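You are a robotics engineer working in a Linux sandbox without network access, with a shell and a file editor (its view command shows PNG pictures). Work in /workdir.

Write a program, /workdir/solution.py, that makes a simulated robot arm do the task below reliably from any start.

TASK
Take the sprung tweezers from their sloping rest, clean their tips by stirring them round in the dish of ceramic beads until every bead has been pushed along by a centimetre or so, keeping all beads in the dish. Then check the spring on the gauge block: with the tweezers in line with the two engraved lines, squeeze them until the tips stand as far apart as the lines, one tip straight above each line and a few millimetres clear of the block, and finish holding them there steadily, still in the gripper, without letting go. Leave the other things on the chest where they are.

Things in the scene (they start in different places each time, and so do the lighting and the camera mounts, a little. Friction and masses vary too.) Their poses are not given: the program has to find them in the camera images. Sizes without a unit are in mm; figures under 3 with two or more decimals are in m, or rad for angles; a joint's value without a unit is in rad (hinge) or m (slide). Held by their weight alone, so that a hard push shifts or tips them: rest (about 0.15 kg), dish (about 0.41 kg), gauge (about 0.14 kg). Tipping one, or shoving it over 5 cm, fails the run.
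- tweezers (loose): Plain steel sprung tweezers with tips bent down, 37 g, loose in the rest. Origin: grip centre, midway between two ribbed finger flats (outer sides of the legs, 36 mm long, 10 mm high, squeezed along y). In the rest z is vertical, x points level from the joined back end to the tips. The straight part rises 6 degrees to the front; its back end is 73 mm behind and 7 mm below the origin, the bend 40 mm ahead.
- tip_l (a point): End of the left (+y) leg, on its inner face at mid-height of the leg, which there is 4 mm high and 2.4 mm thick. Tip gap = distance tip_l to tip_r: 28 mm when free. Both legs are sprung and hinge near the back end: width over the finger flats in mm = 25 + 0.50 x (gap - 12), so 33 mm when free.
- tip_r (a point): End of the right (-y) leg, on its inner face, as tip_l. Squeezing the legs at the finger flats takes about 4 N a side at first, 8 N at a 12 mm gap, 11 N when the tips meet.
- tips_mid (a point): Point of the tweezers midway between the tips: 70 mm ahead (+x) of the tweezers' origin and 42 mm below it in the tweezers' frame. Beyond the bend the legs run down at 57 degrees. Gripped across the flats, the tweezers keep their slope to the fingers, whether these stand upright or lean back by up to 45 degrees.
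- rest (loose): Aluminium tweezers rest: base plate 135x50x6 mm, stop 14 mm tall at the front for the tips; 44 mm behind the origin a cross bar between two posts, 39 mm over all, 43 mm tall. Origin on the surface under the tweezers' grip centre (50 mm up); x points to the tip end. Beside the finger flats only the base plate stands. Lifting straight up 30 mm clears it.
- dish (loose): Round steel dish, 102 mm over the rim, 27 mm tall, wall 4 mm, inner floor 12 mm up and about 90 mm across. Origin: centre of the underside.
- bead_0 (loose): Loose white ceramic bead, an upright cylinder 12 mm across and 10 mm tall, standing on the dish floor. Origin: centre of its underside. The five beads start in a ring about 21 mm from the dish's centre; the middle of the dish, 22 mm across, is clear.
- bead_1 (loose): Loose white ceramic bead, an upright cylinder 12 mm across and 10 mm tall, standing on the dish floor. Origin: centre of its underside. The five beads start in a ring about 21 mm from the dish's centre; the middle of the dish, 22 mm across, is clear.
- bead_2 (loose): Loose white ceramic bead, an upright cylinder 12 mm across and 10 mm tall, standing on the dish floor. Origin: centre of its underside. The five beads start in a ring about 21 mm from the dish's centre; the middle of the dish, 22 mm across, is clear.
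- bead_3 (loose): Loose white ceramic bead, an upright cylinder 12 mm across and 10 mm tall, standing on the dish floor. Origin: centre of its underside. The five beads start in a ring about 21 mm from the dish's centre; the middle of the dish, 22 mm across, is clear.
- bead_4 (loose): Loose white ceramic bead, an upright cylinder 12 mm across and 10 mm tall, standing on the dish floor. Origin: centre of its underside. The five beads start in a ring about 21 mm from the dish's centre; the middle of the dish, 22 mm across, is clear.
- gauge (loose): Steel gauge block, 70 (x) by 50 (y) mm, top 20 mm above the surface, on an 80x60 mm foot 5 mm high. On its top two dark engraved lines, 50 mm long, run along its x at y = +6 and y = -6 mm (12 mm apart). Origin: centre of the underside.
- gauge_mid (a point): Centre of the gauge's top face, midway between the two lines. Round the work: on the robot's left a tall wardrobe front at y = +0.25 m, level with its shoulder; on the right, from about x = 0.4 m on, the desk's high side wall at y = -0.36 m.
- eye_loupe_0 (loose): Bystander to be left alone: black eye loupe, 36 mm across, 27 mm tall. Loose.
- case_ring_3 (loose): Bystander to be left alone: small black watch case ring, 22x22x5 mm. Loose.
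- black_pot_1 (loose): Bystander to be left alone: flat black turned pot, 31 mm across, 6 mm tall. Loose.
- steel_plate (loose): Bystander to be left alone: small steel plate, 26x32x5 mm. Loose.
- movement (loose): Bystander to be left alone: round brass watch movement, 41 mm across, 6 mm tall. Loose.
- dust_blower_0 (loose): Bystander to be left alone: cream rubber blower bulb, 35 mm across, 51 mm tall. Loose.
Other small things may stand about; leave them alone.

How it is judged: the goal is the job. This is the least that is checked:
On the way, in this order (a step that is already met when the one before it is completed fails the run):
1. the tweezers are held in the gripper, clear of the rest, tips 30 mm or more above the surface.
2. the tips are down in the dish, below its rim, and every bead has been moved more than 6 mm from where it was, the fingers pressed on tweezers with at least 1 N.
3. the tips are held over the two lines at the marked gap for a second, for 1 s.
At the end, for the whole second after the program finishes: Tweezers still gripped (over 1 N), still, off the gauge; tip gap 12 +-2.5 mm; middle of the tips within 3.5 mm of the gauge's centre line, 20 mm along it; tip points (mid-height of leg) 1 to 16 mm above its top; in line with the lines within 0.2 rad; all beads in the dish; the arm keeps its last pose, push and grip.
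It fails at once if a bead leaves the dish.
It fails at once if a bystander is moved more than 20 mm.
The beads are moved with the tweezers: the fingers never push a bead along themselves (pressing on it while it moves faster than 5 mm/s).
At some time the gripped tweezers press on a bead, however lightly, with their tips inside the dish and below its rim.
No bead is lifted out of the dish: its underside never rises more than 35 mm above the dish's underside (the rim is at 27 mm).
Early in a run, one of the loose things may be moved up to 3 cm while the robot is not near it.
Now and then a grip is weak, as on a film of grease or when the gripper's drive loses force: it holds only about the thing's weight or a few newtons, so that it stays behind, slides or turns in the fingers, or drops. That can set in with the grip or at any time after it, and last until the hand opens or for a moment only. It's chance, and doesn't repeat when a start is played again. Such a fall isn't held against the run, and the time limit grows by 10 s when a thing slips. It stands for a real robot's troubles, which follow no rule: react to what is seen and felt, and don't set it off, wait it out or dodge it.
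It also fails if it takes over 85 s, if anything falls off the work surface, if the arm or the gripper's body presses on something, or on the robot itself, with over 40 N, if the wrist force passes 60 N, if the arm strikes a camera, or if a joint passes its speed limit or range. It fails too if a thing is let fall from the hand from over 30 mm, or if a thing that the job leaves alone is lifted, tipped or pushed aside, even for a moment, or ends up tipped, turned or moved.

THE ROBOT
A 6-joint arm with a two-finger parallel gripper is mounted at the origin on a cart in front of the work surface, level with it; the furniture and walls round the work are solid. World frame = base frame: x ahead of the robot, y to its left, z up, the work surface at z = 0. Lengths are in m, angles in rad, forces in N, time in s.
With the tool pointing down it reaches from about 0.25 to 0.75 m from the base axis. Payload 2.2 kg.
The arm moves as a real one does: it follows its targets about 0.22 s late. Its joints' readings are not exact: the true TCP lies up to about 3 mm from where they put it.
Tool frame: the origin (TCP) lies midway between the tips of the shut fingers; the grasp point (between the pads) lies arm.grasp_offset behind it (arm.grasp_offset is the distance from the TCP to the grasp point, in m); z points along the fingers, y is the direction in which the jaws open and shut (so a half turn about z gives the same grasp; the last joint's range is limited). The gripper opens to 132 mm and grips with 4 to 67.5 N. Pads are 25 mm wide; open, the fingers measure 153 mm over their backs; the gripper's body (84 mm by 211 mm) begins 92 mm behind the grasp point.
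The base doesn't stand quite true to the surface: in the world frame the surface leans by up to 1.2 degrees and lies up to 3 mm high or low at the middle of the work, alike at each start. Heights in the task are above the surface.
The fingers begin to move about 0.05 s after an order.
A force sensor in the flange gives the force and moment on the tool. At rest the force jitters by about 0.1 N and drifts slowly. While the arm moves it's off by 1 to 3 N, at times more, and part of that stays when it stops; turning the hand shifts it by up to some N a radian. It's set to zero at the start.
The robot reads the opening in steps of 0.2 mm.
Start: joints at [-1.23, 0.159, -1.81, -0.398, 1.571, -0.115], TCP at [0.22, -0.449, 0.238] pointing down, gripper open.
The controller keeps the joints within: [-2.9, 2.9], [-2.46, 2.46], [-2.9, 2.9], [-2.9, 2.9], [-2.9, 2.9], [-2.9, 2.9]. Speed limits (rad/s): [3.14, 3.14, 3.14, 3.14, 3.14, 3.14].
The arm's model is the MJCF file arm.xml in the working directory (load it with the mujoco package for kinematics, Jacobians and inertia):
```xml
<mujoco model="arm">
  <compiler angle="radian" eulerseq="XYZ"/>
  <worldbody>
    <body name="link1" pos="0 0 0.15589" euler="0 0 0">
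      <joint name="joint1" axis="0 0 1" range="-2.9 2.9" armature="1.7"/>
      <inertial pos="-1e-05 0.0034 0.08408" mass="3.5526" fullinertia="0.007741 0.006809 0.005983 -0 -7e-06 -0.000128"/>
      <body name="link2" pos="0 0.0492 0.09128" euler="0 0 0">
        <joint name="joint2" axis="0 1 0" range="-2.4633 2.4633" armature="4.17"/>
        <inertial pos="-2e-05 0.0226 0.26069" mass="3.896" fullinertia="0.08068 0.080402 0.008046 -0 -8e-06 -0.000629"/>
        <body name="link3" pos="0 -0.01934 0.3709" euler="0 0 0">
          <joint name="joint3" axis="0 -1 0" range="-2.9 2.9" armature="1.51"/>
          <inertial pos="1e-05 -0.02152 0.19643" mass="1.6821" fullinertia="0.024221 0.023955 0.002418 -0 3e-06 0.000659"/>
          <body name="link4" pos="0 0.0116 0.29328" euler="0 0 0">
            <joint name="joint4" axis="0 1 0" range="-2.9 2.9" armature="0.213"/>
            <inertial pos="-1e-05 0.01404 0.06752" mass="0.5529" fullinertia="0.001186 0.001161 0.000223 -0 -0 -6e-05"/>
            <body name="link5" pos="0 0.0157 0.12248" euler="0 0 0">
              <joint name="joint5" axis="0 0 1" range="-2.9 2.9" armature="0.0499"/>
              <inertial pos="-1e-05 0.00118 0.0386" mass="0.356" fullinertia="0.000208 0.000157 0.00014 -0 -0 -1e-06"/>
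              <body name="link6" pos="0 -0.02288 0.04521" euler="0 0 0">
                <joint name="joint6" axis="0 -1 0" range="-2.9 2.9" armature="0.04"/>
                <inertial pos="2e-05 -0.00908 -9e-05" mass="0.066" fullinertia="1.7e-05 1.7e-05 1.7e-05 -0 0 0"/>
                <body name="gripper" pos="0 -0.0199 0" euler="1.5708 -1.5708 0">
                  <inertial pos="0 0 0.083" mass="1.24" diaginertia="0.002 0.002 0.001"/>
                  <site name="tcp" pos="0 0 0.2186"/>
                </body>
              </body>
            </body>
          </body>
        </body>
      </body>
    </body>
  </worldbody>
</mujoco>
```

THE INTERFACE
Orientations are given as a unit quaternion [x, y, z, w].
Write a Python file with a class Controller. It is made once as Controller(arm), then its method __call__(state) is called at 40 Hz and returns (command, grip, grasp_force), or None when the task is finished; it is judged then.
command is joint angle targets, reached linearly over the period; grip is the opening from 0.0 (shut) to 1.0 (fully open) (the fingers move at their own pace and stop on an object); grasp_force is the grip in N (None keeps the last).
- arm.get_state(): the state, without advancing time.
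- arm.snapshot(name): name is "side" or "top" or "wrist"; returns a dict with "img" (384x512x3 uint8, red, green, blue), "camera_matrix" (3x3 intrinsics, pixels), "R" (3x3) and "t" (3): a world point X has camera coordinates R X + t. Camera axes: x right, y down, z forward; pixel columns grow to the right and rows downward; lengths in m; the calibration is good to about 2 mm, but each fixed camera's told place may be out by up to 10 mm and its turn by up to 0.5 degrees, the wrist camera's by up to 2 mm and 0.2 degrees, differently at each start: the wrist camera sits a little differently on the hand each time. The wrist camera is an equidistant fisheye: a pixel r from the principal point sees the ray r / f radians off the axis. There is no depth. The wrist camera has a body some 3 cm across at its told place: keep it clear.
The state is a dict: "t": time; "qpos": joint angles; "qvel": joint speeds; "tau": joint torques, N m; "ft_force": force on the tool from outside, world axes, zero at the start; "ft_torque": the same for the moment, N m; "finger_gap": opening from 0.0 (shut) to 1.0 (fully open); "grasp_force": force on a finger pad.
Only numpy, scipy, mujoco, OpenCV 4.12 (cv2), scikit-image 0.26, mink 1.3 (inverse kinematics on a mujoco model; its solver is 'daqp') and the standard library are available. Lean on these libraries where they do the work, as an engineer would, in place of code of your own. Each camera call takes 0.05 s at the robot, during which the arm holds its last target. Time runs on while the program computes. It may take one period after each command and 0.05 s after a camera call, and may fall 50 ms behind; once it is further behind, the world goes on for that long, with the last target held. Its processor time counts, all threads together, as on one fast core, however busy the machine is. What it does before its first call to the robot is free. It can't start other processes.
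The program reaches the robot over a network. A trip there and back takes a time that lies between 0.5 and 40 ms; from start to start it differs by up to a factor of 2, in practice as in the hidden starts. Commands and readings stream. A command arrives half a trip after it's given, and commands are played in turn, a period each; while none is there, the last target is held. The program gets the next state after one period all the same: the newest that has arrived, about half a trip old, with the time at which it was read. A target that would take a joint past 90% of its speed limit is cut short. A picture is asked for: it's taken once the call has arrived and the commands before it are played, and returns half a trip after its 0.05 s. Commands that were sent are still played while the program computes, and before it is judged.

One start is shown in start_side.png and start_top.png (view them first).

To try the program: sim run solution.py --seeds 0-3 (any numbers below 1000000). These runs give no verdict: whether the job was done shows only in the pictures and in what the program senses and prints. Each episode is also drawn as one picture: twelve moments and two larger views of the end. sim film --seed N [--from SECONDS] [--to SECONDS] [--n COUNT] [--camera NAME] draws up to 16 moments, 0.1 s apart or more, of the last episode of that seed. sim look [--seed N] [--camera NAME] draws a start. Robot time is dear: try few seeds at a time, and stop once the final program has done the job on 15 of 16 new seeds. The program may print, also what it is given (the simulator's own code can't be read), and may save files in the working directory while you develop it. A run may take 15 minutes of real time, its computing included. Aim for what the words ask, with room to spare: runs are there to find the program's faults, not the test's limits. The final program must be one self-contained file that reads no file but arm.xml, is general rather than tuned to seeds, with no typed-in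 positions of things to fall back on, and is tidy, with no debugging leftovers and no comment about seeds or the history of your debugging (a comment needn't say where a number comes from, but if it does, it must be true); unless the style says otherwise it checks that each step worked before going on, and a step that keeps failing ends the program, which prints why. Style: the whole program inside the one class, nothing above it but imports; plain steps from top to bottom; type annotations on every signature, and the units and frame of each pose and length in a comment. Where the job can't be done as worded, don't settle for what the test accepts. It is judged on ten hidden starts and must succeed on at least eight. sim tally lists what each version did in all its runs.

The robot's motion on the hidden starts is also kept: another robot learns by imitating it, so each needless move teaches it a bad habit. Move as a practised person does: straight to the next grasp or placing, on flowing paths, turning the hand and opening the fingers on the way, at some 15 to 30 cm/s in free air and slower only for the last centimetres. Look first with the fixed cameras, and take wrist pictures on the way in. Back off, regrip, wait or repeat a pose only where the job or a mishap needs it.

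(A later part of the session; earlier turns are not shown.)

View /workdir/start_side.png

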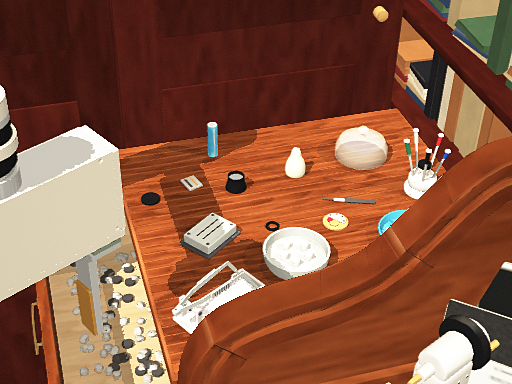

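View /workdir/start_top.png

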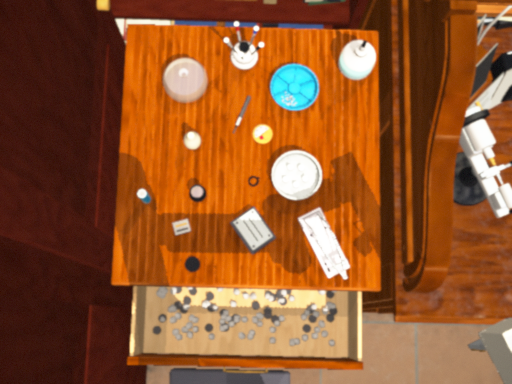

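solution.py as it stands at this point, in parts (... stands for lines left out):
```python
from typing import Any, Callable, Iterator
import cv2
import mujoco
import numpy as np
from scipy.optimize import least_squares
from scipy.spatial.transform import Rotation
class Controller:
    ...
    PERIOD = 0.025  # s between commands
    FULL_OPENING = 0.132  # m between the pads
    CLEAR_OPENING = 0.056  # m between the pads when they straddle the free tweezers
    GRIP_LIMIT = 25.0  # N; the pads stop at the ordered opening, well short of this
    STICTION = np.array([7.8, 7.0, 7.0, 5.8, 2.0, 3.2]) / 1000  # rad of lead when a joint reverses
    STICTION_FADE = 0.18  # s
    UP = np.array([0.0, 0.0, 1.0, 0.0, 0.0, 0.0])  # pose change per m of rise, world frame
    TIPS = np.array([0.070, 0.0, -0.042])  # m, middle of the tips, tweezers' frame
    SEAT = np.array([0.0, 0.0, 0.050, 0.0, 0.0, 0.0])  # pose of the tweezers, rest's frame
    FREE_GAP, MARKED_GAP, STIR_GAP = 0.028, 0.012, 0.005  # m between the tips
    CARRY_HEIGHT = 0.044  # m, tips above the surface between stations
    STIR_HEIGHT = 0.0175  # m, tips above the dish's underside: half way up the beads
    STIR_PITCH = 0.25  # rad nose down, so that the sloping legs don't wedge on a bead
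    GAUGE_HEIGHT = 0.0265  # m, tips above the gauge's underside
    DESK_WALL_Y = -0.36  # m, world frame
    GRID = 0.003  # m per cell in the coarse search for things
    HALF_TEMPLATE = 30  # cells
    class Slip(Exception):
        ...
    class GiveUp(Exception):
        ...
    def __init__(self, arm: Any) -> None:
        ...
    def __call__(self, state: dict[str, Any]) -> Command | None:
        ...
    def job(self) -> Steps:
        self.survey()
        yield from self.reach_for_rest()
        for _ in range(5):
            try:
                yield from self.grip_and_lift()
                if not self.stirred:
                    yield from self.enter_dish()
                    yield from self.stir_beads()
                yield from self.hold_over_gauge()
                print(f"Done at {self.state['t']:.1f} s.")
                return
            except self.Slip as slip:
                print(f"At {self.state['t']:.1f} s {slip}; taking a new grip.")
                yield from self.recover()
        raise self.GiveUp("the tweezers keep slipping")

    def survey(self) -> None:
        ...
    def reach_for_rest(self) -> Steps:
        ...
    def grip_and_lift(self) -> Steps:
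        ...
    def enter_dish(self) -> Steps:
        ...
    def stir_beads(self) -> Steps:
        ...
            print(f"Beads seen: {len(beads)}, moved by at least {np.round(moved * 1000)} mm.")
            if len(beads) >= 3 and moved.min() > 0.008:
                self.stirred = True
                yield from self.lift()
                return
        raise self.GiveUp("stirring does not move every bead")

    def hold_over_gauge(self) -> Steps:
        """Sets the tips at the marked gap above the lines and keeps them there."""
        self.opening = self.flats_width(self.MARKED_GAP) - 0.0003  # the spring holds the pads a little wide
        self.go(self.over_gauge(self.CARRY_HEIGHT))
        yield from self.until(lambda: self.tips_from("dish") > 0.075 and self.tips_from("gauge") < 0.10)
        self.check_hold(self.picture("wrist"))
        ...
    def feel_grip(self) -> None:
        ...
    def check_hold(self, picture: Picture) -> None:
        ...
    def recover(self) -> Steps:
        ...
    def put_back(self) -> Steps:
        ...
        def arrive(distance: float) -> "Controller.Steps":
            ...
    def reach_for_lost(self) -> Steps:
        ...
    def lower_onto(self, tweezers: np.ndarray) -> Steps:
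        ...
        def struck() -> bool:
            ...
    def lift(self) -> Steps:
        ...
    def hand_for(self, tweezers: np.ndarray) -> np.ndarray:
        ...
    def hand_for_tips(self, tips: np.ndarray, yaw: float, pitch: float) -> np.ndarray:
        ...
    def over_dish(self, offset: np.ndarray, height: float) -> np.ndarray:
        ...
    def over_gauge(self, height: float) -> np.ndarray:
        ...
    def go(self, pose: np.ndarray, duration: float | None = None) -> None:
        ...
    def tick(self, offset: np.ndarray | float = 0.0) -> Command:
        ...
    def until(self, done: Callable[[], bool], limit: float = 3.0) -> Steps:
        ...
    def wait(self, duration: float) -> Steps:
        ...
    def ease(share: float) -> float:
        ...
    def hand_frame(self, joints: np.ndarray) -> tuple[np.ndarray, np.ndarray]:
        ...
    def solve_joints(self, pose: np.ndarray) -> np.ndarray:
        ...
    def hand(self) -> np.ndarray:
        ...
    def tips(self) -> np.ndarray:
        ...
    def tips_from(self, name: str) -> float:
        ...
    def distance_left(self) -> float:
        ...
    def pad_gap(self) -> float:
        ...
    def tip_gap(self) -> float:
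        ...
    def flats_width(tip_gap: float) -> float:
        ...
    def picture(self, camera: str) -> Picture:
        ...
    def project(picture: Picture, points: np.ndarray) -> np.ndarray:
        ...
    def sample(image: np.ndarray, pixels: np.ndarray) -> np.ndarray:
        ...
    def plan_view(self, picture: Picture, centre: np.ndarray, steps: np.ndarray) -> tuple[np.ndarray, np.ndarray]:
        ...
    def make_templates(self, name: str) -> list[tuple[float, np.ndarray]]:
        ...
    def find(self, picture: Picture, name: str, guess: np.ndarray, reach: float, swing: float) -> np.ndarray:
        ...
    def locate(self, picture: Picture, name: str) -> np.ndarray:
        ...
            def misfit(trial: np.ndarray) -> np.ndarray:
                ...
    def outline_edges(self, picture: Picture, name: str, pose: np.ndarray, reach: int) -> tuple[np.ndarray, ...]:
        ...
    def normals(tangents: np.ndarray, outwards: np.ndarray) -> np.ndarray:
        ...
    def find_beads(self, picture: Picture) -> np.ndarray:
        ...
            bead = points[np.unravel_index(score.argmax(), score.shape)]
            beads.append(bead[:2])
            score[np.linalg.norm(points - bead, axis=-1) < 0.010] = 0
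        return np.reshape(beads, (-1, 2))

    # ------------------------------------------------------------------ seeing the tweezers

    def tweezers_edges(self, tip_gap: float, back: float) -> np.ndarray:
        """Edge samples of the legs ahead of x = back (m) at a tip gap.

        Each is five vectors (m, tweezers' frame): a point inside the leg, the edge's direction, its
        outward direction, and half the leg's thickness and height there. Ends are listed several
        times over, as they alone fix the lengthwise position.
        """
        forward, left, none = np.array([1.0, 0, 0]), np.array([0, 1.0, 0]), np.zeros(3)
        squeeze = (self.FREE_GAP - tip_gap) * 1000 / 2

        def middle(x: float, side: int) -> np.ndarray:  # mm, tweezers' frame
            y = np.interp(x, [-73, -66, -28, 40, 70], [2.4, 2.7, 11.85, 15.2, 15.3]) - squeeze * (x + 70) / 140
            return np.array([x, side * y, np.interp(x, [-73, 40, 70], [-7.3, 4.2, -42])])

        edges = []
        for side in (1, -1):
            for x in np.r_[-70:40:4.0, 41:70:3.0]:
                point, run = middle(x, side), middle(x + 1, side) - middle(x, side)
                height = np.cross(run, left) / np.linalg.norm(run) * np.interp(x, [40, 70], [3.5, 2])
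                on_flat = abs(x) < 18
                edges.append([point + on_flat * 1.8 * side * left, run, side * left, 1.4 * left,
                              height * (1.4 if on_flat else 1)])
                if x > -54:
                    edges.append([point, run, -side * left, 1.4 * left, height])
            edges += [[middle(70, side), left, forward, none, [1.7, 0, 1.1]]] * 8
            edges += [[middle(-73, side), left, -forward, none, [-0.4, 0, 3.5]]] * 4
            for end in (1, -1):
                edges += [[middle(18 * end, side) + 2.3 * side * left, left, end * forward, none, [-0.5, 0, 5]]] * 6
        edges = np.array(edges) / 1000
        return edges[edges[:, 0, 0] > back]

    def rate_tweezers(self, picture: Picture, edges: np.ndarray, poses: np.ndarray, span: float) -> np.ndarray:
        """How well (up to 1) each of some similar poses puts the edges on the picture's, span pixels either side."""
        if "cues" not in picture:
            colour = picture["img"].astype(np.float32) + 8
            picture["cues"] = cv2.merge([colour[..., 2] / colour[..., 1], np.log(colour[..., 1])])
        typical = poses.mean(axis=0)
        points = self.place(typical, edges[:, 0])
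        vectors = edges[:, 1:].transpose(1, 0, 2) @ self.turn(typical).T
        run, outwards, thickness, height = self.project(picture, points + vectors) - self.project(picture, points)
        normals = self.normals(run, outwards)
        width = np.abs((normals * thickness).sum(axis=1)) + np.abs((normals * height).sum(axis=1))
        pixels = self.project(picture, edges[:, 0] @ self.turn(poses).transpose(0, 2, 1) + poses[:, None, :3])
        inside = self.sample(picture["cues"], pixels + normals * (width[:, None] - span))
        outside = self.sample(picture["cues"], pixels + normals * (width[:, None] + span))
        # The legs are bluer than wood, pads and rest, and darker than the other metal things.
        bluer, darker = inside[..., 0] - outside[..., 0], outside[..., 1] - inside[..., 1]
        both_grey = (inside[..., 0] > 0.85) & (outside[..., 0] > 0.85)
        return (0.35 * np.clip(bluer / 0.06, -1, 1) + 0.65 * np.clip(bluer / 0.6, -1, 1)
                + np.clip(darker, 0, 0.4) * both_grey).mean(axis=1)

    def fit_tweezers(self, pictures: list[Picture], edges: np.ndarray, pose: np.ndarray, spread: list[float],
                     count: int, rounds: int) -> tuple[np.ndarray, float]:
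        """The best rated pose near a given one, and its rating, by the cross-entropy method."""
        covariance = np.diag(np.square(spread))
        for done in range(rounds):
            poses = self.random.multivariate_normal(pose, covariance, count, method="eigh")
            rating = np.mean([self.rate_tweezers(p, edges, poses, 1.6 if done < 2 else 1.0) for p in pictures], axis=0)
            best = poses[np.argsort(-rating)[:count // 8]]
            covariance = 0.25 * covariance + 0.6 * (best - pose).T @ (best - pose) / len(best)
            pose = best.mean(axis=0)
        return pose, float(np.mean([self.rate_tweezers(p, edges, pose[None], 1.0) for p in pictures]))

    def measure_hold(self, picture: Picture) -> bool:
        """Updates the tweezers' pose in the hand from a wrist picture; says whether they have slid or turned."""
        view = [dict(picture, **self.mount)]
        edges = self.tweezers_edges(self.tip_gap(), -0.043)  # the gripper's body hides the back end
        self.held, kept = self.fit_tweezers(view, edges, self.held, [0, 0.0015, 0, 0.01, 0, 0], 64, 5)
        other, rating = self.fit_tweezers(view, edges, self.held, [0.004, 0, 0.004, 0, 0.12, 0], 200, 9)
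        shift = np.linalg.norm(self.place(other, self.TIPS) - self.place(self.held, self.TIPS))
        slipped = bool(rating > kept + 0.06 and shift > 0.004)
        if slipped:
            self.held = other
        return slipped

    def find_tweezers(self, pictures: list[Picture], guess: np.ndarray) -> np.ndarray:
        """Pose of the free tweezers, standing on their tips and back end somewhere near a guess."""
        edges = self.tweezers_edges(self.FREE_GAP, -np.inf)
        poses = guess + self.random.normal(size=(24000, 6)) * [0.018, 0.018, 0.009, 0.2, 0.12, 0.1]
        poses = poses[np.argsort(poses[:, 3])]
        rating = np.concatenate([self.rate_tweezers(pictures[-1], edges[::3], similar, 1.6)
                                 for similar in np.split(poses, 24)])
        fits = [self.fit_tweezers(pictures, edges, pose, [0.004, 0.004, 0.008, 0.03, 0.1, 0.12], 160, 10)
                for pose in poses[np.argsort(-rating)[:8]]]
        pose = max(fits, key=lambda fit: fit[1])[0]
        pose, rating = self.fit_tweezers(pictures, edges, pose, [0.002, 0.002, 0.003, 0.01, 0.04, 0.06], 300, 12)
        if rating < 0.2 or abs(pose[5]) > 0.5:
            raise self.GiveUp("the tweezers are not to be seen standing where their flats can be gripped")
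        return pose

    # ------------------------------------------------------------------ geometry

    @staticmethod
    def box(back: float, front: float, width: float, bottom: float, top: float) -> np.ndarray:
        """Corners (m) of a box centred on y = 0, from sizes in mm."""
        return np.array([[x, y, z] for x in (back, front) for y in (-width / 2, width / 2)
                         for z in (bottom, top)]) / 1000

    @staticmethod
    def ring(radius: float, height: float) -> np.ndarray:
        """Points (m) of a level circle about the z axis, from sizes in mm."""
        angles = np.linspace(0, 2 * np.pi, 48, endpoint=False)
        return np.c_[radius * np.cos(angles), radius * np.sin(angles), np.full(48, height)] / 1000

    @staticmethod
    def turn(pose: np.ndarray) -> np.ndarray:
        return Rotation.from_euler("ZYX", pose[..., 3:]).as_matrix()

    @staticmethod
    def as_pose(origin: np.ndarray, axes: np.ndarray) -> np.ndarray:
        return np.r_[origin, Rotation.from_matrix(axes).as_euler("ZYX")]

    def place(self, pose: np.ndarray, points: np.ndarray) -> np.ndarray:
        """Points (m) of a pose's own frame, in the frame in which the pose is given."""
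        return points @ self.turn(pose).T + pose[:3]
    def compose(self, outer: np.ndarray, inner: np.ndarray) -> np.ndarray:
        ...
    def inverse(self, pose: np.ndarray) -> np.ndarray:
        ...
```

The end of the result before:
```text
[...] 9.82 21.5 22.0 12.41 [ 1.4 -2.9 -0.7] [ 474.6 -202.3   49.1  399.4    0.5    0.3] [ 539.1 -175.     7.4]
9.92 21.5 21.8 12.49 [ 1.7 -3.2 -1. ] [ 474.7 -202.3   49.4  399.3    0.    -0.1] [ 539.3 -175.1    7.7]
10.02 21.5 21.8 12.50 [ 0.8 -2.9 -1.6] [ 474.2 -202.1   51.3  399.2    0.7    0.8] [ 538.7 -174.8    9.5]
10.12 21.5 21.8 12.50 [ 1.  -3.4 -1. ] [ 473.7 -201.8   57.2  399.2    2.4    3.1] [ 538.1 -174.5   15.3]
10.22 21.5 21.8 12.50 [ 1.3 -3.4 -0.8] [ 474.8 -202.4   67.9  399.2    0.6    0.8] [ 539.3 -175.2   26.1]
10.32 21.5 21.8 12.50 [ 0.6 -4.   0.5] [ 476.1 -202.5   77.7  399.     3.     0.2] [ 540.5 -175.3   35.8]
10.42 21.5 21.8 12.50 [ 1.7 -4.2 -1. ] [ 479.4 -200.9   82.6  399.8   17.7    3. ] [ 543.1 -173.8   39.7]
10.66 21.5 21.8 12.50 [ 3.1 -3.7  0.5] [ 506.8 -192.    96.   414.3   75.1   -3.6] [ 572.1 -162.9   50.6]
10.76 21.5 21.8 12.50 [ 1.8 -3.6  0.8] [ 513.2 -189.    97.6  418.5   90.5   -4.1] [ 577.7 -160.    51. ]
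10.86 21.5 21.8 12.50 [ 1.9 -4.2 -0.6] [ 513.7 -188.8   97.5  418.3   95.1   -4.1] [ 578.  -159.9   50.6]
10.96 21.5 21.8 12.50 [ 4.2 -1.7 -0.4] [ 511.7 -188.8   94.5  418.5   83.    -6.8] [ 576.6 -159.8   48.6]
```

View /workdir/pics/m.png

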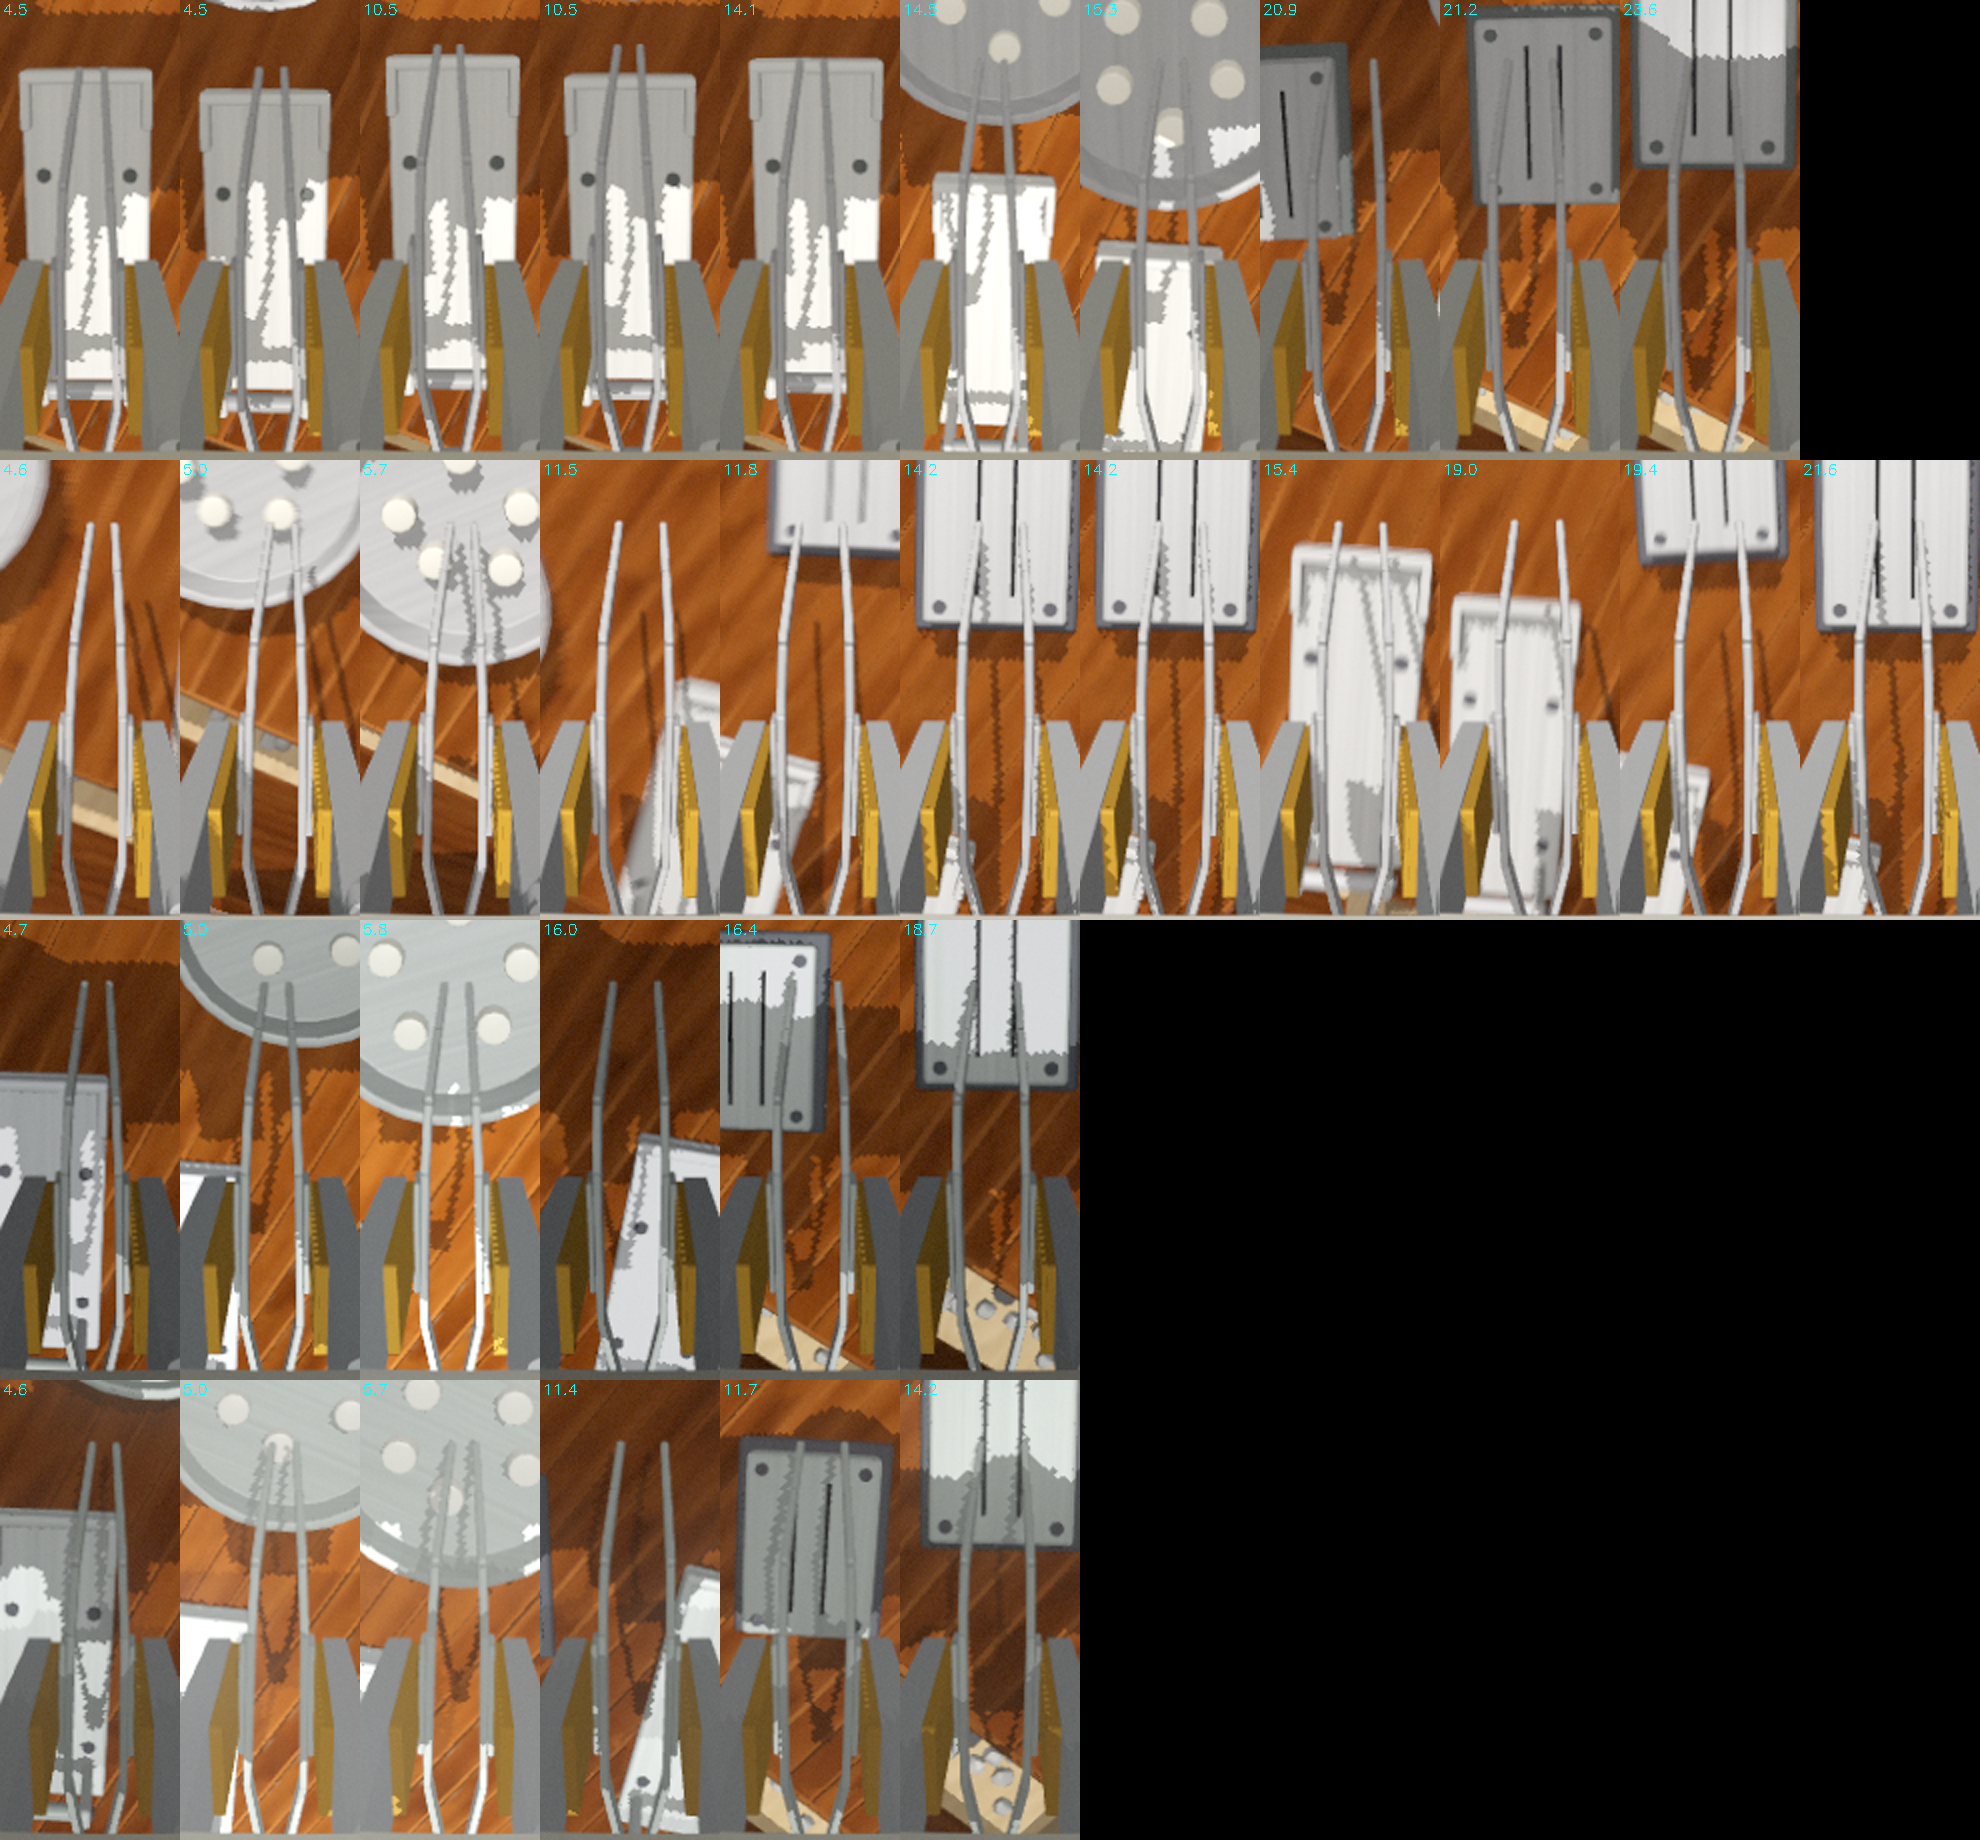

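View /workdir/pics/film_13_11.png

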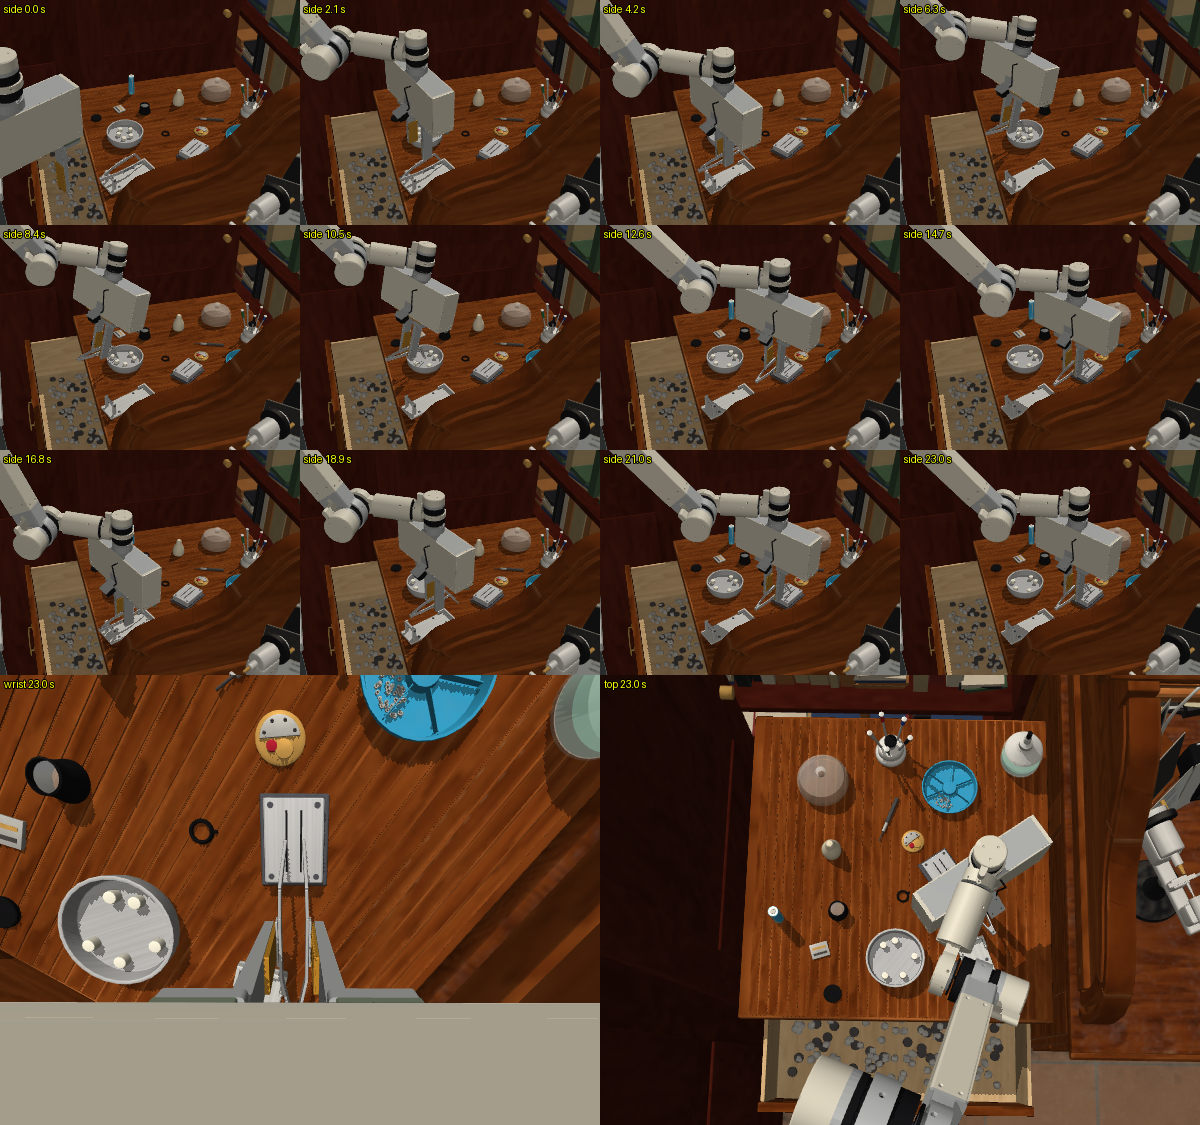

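```bash
cd /workdir; cat > dev/bd2.py <<'E'
import sys,pickle,cv2,numpy as np,types,glob
sys.path.insert(0,'.');import solution
C=solution.Controller(types.SimpleNamespace(grasp_offset=.0115));rows=[]
for f in sys.argv[1:]:
    L,P=pickle.load(open(f,'rb'));r=[];dish=P[-1]['things']['dish'];C.things['dish']=dish
    ps=[p for p in P if p['who'] in('enter_dish','stir_beads') and np.linalg.norm(C.place(C.as_pose(*C.hand_frame(p['state']['qpos'])),C.TIPS)[:2]-dish[:2])<.035]
    for p in ps[-4:]:
        im=C.plan_view(p,dish[:3]+[0,0,.022],np.arange(-110,110)/2200)[1].astype('u1')
        for b in C.find_beads(p): cv2.circle(im,tuple(((b-dish[:2])*2200+110).astype(int)),13,(255,0,0))
        r.append(im)
    r+=[r[0]*0]*(4-len(r));im=r[0]*0
    t0=[p['state']['t'] for p in ps];tp=np.array([l[3]-dish[:3] for l in L if t0[1]<l[0]['t']<t0[2]]) if len(t0)>2 else np.zeros((2,3))
    cv2.polylines(r[-1] if len(ps)<4 else r[0],[(tp[:,:2]*2200+110).astype('i4')],False,(0,160,0));print(f,'z',(np.percentile(tp[10:,2],[0,50,100])*1000).round(1) if len(tp)>10 else '','rmax',np.hypot(*tp[:,:2].T).max().round(4))
    rows.append(np.hstack(r))
if len(rows)%2: rows.append(rows[0]*0)
cv2.imwrite('pics/m.png',np.vstack([np.hstack(rows[i:i+2]) for i in range(0,len(rows),2)])[...,::-1])
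E
python dev/bd2.py data/r_*
```

View /workdir/pics/m.png

```text
data/r_21777389_537.pkl z [15.  17.4 19.5] rmax 0.0252
data/r_21778741_711.pkl z [15.  17.4 19.5] rmax 0.0252
data/r_21783160_905.pkl z [15.4 17.4 19.4] rmax 0.0249
data/r_21786021_815.pkl z [16.5 17.5 18.7] rmax 0.0227
```

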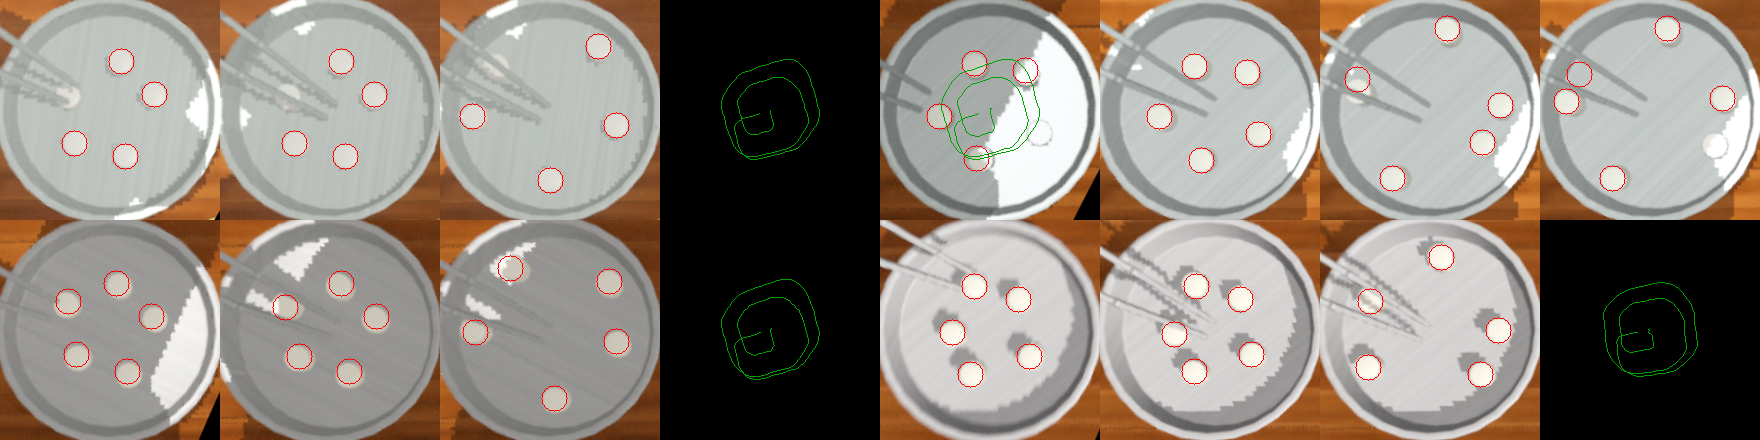

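```bash
cd /workdir; python - <<'E'
s=open('solution.py').read()
a=s.index("    def tweezers_edges(");b=s.index("    # ------------------------------------------------------------------ geometry")
new='''    def tweezers_edges(self, tip_gap: float, back: float) -> np.ndarray:
        """Edge samples of the legs ahead of x = back (m) at a tip gap.

        Each is six vectors (m, tweezers' frame): a point inside the leg, the edge's direction, its
        outward direction, half the leg's thickness and height there, and a step from the edge to
        clear background. Ends are listed several times, as they alone fix the lengthwise position.
        """
        forward, none = np.array([1.0, 0, 0]), np.zeros(3)
        squeeze = (self.FREE_GAP - tip_gap) * 1000 / 2

        def middle(x: float, out: np.ndarray) -> np.ndarray:  # mm, tweezers' frame
            y = np.interp(x, [-73, -66, -28, 40, 70], [2.4, 2.7, 11.85, 15.2, 15.3]) - squeeze * (x + 70) / 140
            return np.array([x, 0, np.interp(x, [-73, 40, 70], [-7.3, 4.2, -42])]) + y * out

        edges = []
        for out in np.array([[0, 1.0, 0], [0, -1.0, 0]]):
            for x in np.r_[-70:40:4.0, 41:70:3.0]:
                point, run = middle(x, out), middle(x + 1, out) - middle(x, out)
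                height = np.cross(run, out) / np.linalg.norm(run) * np.interp(x, [40, 70], [3.5, 2])
                if abs(x) < 18:
                    edges.append([point + 1.8 * out, run, out, 1.4 * out, 1.4 * height, 1.5 * out])
                else:
                    edges.append([point, run, out, 1.4 * out, height, 2 * out])
                if x > -54:
                    edges.append([point, run, -out, 1.4 * out, height, -2 * out])
            edges += [[middle(70, out), out, forward, none, [1.7, 0, 1.1], 3.5 * out]] * 8
            edges += [[middle(-73, out), out, -forward, none, [-0.4, 0, 3.5], 4 * out]] * 4
            for end in (1, -1):
                edges += [[middle(18 * end, out) + 2.3 * out, out, end * forward, none, [-0.5, 0, 5], -6.5 * out]] * 5
        edges = np.array(edges) / 1000
        return edges[edges[:, 0, 0] > back]

    def sample_edges(self, picture: Picture, edges: np.ndarray, poses: np.ndarray, span: float) -> list[np.ndarray]:
        """For each of some similar poses: cues span pixels inside and outside each edge, and behind it.

        The cues are greyness (0 for wood and pads, 1 for metal) and log brightness.
        """
        if "cues" not in picture:
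            colour = picture["img"].astype(np.float32) + 8
            greyness = np.clip((colour[..., 2] / colour[..., 0] - 0.45) / 0.45, 0, 1)
            picture["cues"] = cv2.merge([greyness, np.log(colour[..., 1])])
        typical = poses.mean(axis=0)
        points = self.place(typical, edges[:, 0])
        vectors = edges[:, 1:].transpose(1, 0, 2) @ self.turn(typical).T
        run, out, thickness, height, clear = self.project(picture, points + vectors) - self.project(picture, points)
        normals = self.normals(run, out)
        width = np.abs((normals * thickness).sum(axis=1)) + np.abs((normals * height).sum(axis=1))
        pixels = self.project(picture, edges[:, 0] @ self.turn(poses).transpose(0, 2, 1) + poses[:, None, :3])
        pixels += normals * width[:, None]
        return [self.sample(picture["cues"], pixels + step)
                for step in (-span * normals, span * normals, span * normals + clear)]

    def fit_pose(self, rate: Callable[[np.ndarray], np.ndarray], pose: np.ndarray, spread: list[float],
                 count: int, rounds: int) -> tuple[np.ndarray, float]:
        """The best rated pose near a given one, and its rating, by the cross-entropy method."""
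        covariance = np.diag(np.square(spread))
        for _ in range(rounds):
            poses = self.random.multivariate_normal(pose, covariance, count, method="eigh")
            best = poses[np.argsort(-rate(poses))[:count // 8]]
            covariance = 0.25 * covariance + 0.6 * (best - pose).T @ (best - pose) / len(best)
            pose = best.mean(axis=0)
        return pose, float(rate(pose[None])[0])

    def measure_hold(self, picture: Picture) -> bool:
        """Updates the tweezers' pose in the hand from a wrist picture; says whether they have slid or turned."""
        view = dict(picture, **self.mount)
        edges = self.tweezers_edges(self.tip_gap(), -0.043)  # the gripper's body hides the back end
        landmarks = np.array([self.TIPS, np.zeros(3)])
        expected = self.place(self.held, landmarks)

        def shift(poses: np.ndarray) -> np.ndarray:  # m, in the plane of the pads
            moves = landmarks @ self.turn(poses).transpose(0, 2, 1) + poses[:, None, :3] - expected
            return np.linalg.norm(moves[..., [0, 2]], axis=2).max(axis=1)

        def rate(poses: np.ndarray) -> np.ndarray:
            # Legs can't be told from other metal, so only what contradicts a pose counts against it.
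            inside, outside, behind = (cues[..., 0] for cues in self.sample_edges(view, edges, poses, 1.2))
            return -(1 - inside + outside * (1 - behind)).mean(axis=1) - 3.0 * shift(poses)

        self.held, kept = self.fit_pose(rate, self.held, [0, 0.0015, 0, 0.01, 0, 0], 64, 6)
        other, rating = self.fit_pose(rate, self.held, [0.004, 0.0002, 0.004, 0, 0.12, 0], 200, 9)
        slipped = bool(rating > kept + 0.03 and shift(other[None])[0] > 0.003)
        if slipped:
            self.held = other
        return slipped

    def find_tweezers(self, pictures: list[Picture], guess: np.ndarray) -> np.ndarray:
        """Pose of the free tweezers, standing on their tips and back end somewhere near a guess."""
        edges = self.tweezers_edges(self.FREE_GAP, -np.inf)

        def rate(poses: np.ndarray, span: float = 1.1, thinning: int = 1) -> np.ndarray:
            rating = np.zeros(len(poses))
            for picture in pictures:  # the legs are greyer than wood and darker than other metal
                inside, outside, _ = self.sample_edges(picture, edges[::thinning], poses, span)
                darker = np.clip(outside[..., 1] - inside[..., 1], 0, 0.3) * inside[..., 0] * outside[..., 0]
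                rating += (inside[..., 0] - outside[..., 0] + 1.5 * darker).mean(axis=1) / len(pictures)
            return rating

        poses = guess + self.random.normal(size=(30000, 6)) * [0.018, 0.018, 0.009, 0.2, 0.12, 0.1]
        poses = poses[np.argsort(poses[:, 3])]
        ratings = np.concatenate([rate(similar, 1.8, 4) for similar in np.split(poses, 30)])
        fits = [self.fit_pose(rate, pose, [0.004, 0.004, 0.006, 0.03, 0.1, 0.12], 160, 10)
                for pose in poses[np.argsort(-ratings)[:8]]]
        pose = max(fits, key=lambda fit: fit[1])[0]
        pose, rating = self.fit_pose(rate, pose, [0.002, 0.002, 0.003, 0.01, 0.04, 0.06], 300, 12)
        if rating < 0.15 or abs(pose[5]) > 0.5:
            raise self.GiveUp("the tweezers are not to be seen standing where their flats can be gripped")
        return pose

'''
open('solution.py','w').write(s[:a]+new+s[b:])
r=open('dev/run.py').read().replace('fit_tweezers','fit_pose');open('dev/run.py','w').write(r)
E
cat > dev/th.py <<'E'
import sys,pickle,cv2,numpy as np,types,glob,time
sys.path.insert(0,'.');import solution
np.set_printoptions(precision=1,suppress=True,linewidth=200)
class C(solution.Controller):
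    def fit_pose(s,*a):
        r=super().fit_pose(*a);s.fits.append(r);return r
c=C(types.SimpleNamespace(grasp_offset=.0115))
for f in sys.argv[1:]:
    L,P=pickle.load(open(f,'rb'));print(f)
    for p in P:
        if p['who'] not in('enter_dish','hold_over_gauge','stir_beads'): continue
        c.state=p['state'];c.mount=p['mount'];h=p['held'].copy();out=''
        if abs(h[4])>.01: continue
        for d in ([0,0,0],[0,5,0],[5,0,0],[0,0,80],[0,0,-250],[-6,8,0]):
            c.held=h.copy();c.held[[0,2,4]]+=np.array(d)/1000;c.fits=[];t=time.process_time();r=c.measure_hold(p);t=time.process_time()-t
            e=(c.place(c.fits[1][0],c.TIPS)-c.place(h,c.TIPS))*1000
            if not any(d): out+='y%5.1f k%5.2f'%(c.place(c.fits[0][0],c.TIPS)[1]*1000,c.fits[0][1])
            out+=' | %s %5.2f %5.1f %5.1f'%('*' if r else ' ',c.fits[1][1]-c.fits[0][1],e[0],e[2])
        print('%5.1f %s'%(p['state']['t'],p['who'][:5]),out,'%.3f'%t)
E
OMP_NUM_THREADS=1 python dev/th.py data/r_*
```

```text
data/r_21777389_537.pkl
  4.6 enter y -4.5 k-0.20 |    0.12  -1.0  -0.4 |    0.07  -0.9   3.8 | *  0.22  -1.1  -0.4 | *  0.10  -1.1  -0.7 | *  0.17  -0.7   4.6 | *  0.16  -0.8   8.2 0.029
  5.0 enter y -4.5 k-0.18 |    0.03  -0.4   0.6 |    0.02   0.5   1.9 | *  0.14  -0.5   0.1 |    0.01  -4.3  -6.0 | *  0.09   5.5  13.2 | *  0.17   1.1   3.2 0.029
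  5.7 enter y -4.4 k-0.19 | *  0.07   1.4   5.3 |    0.00   2.6   8.1 | *  0.12   1.7   5.2 |    0.02  -2.8  -4.0 | *  0.11   5.7  14.5 | *  0.16   2.1   5.4 0.026
 10.2 stir_ y -4.4 k-0.19 | *  0.07   1.7   5.7 |    0.01   2.4   7.0 | *  0.14   2.3   6.6 |   -0.02  -0.3   1.2 | *  0.10   5.6  14.3 | *  0.18   3.2   9.1 0.028
 11.4 hold_ y -4.0 k-0.21 |    0.08  -0.9  -0.3 | *  0.06  -0.9   1.2 | *  0.21  -0.8  -0.2 | *  0.12  -0.9  -0.0 | *  0.21  -0.8   0.2 | *  0.18  -0.9   2.6 0.029
 11.7 hold_ y -3.6 k-0.11 | *  0.05  -0.5   0.1 | *  0.07  -0.4   0.4 | *  0.21  -1.1  -1.2 |    0.01  -2.5  -3.3 | *  0.25  -0.4   0.3 | *  0.22  -0.5   0.3 0.027
 14.2 hold_ y -3.9 k-0.18 | *  0.04   2.8   7.4 |    0.03   3.0   7.8 | *  0.10   3.7   9.3 |    0.02   3.0   7.9 | *  0.08   5.8  14.0 | *  0.12   4.2  10.3 0.029
data/r_21778741_711.pkl
  4.7 enter y -2.1 k-0.13 |    0.05  -0.9  -1.3 |    0.03  -0.8   4.1 | *  0.24  -1.0  -1.5 | *  0.12  -1.0  -1.6 | *  0.18  -0.5   8.8 | *  0.18  -0.8   4.2 0.029
  5.0 enter y -2.1 k-0.19 | *  0.05  -1.6  -2.5 |    0.04   1.1   2.4 | *  0.14   0.1   0.4 | *  0.04  -2.2  -3.5 | *  0.08   3.0   9.7 | *  0.20   0.6   1.4 0.026
  5.8 enter y -2.0 k-0.14 |    0.03  -0.3  -0.8 | *  0.04   1.2   2.0 | *  0.13   0.8   1.2 |    0.02  -1.0  -1.9 | *  0.12   6.4  14.6 | *  0.20   1.8   3.0 0.027
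 10.3 stir_ y -2.0 k-0.13 |   -0.00   0.9   1.9 |    0.04   1.8   3.3 | *  0.10   5.0  11.0 |    0.03  -1.0  -1.9 | *  0.13   6.4  14.5 | *  0.19   1.2   2.2 0.029
 14.8 stir_ y -1.9 k-0.14 |    0.02   0.6   1.0 | *  0.05   1.1   1.7 | *  0.10   4.8  10.3 | *  0.03  -1.3  -2.5 | *  0.13   6.6  14.8 | *  0.20   0.6   0.7 0.027
 16.0 hold_ y -1.7 k-0.15 |    0.04  -0.9  -0.4 |    0.04  -0.9   2.7 | *  0.15  -0.9  -1.1 | *  0.14  -1.1  -2.9 | *  0.03   5.2  11.2 | *  0.18  -1.0   2.7 0.026
 16.4 hold_ y -1.7 k-0.19 | *  0.03  -0.9  -1.9 |    0.05  -0.8   2.6 | *  0.20  -1.1  -2.0 | *  0.09  -1.1  -1.9 | *  0.14   6.3  14.3 | *  0.15  -0.8   2.3 0.029
 18.7 hold_ y -1.5 k-0.18 |    0.01   1.7   5.8 |    0.03   2.2   6.7 | *  0.09   4.7  10.5 |    0.03  -1.5   0.5 | *  0.09   6.1  13.9 | *  0.13   5.1  11.3 0.027
data/r_21783160_905.pkl
  4.5 enter y -0.3 k-0.18 |    0.09  -2.1   0.3 | *  0.10  -1.6   0.9 | *  0.11  -4.5  -0.8 |    0.01  -4.5  -4.9 | *  0.15  -1.0  10.4 | *  0.04  -6.1  -0.4 0.027
 10.5 enter y  0.7 k-0.07 |    0.02  -0.7  -1.3 |    0.02  -1.5  -0.3 | *  0.04  -0.7  -3.1 | *  0.03  -1.1  -1.6 | *  0.12  -0.3   6.7 | *  0.06  -2.1   2.4 0.029
 14.1 enter y -0.3 k-0.06 |    0.02  -2.2   0.3 |    0.01  -1.5   1.8 | *  0.12  -3.6  -2.1 |    0.01  -4.1  -3.4 | *  0.09   1.0  13.2 | *  0.12  -1.2   7.1 0.027
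 14.5 enter y -0.4 k-0.06 |    0.00  -0.6   0.5 |    0.01   0.0   4.1 |    0.02   3.2   4.8 |    0.01  -3.4  -4.4 |    0.01   5.8  18.7 | *  0.06  -0.9   2.2 0.026
 15.3 enter y -1.2 k-0.06 |    0.00  -0.3   0.3 |    0.00  -0.3   4.7 | *  0.05   3.2   5.8 |    0.00  -3.5  -4.4 |    0.01   8.9  18.3 |    0.00  -4.4   5.2 0.029
 19.7 stir_ y -0.6 k-0.05 |   -0.00  -1.1   0.9 |    0.00  -0.1   4.7 | *  0.06  -0.0   2.9 |    0.01  -3.9  -4.8 |    0.01   8.8  18.1 |    0.02  -3.4   5.9 0.027
 20.9 hold_ y -0.4 k-0.17 |    0.01  -0.1  -0.4 | *  0.05  -0.3  -2.2 | *  0.16  -0.1  -1.5 | *  0.05  -0.3  -1.2 | *  0.19  -0.1  -0.3 | *  0.20  -0.2  -0.0 0.027
 21.2 hold_ y  0.1 k-0.18 |   -0.01   2.8   5.7 | *  0.06   4.4   7.8 | *  0.12   0.7  -0.8 |    0.02  -0.5  -2.9 | *  0.13   7.5  14.8 | *  0.14   5.7  10.8 0.030
 23.6 hold_ y -0.1 k-0.18 |    0.01   4.6   8.6 | *  0.06   4.7   8.7 | *  0.11   4.0   6.6 | *  0.03   1.4   0.4 | *  0.13   7.2  14.3 | *  0.14   5.3  10.1 0.027
data/r_21786021_815.pkl
  4.6 enter y -4.0 k-0.32 |    0.19  -1.5  -0.4 | *  0.10  -1.5   1.7 | *  0.33  -1.5  -0.1 | *  0.11  -1.6  -0.4 | *  0.25  -1.3   1.6 | *  0.30  -1.5   1.6 0.028
  5.0 enter y -3.9 k-0.18 | *  0.06   0.7   3.0 |    0.01   2.1   6.6 | *  0.14   2.2   6.5 |   -0.00  -0.8   0.7 | *  0.08   5.4  13.9 | *  0.16   2.1   6.8 0.029
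  5.7 enter y -3.7 k-0.17 | *  0.06   1.5   4.6 |    0.03   2.3   6.4 | *  0.10   3.0   7.6 |   -0.01   1.8   5.3 | *  0.10   5.7  14.0 | *  0.20   2.8   7.5 0.027
 10.2 stir_ y -3.7 k-0.17 | *  0.07   1.3   4.3 |    0.02   2.2   6.2 | *  0.12   3.1   7.9 |   -0.00   1.1   3.8 | *  0.09   5.9  14.9 | *  0.19   2.8   7.6 0.027
 11.5 hold_ y -3.5 k-0.25 |    0.09  -0.7   0.3 |    0.05  -0.8   2.9 | *  0.16  -0.7   0.1 | *  0.15  -0.9   0.6 | *  0.12  -0.8   0.9 | *  0.20  -0.9   3.1 0.029
 11.8 hold_ y -3.2 k-0.20 | *  0.05   1.7   5.1 |    0.02   1.0   5.1 | *  0.12   2.1   5.9 | *  0.05   1.2   4.6 | *  0.05   5.7  14.0 | *  0.13  -1.6   3.7 0.027
 14.2 hold_ y -3.1 k-0.23 | *  0.06   1.1   5.9 |    0.01   1.1   7.0 | *  0.09   5.2  12.9 | *  0.03  -0.3   0.1 | *  0.09   4.3  12.4 | *  0.13  -1.1   4.9 0.027
 19.0 hold_ y -2.2 k-0.14 |    0.05  -0.4   0.0 |    0.03  -0.3   5.5 | *  0.16  -0.3   5.5 | *  0.14  -0.5  -0.2 | *  0.14   0.0  11.5 | *  0.17  -0.2   9.1 0.029
 19.4 hold_ y -2.1 k-0.25 | *  0.07   1.9   6.9 |    0.05   1.9   7.0 | *  0.09   4.5  10.5 | *  0.08   0.1   0.4 | *  0.11   5.9  13.6 | *  0.23   2.5   8.4 0.027
 21.6 hold_ y -2.1 k-0.22 | *  0.05   1.4   8.0 |   -0.05   2.2   7.5 | *  0.12   3.2   5.6 | *  0.07   1.3   1.8 | *  0.14   7.2  16.8 | *  0.07  -0.2   6.0 0.027
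```

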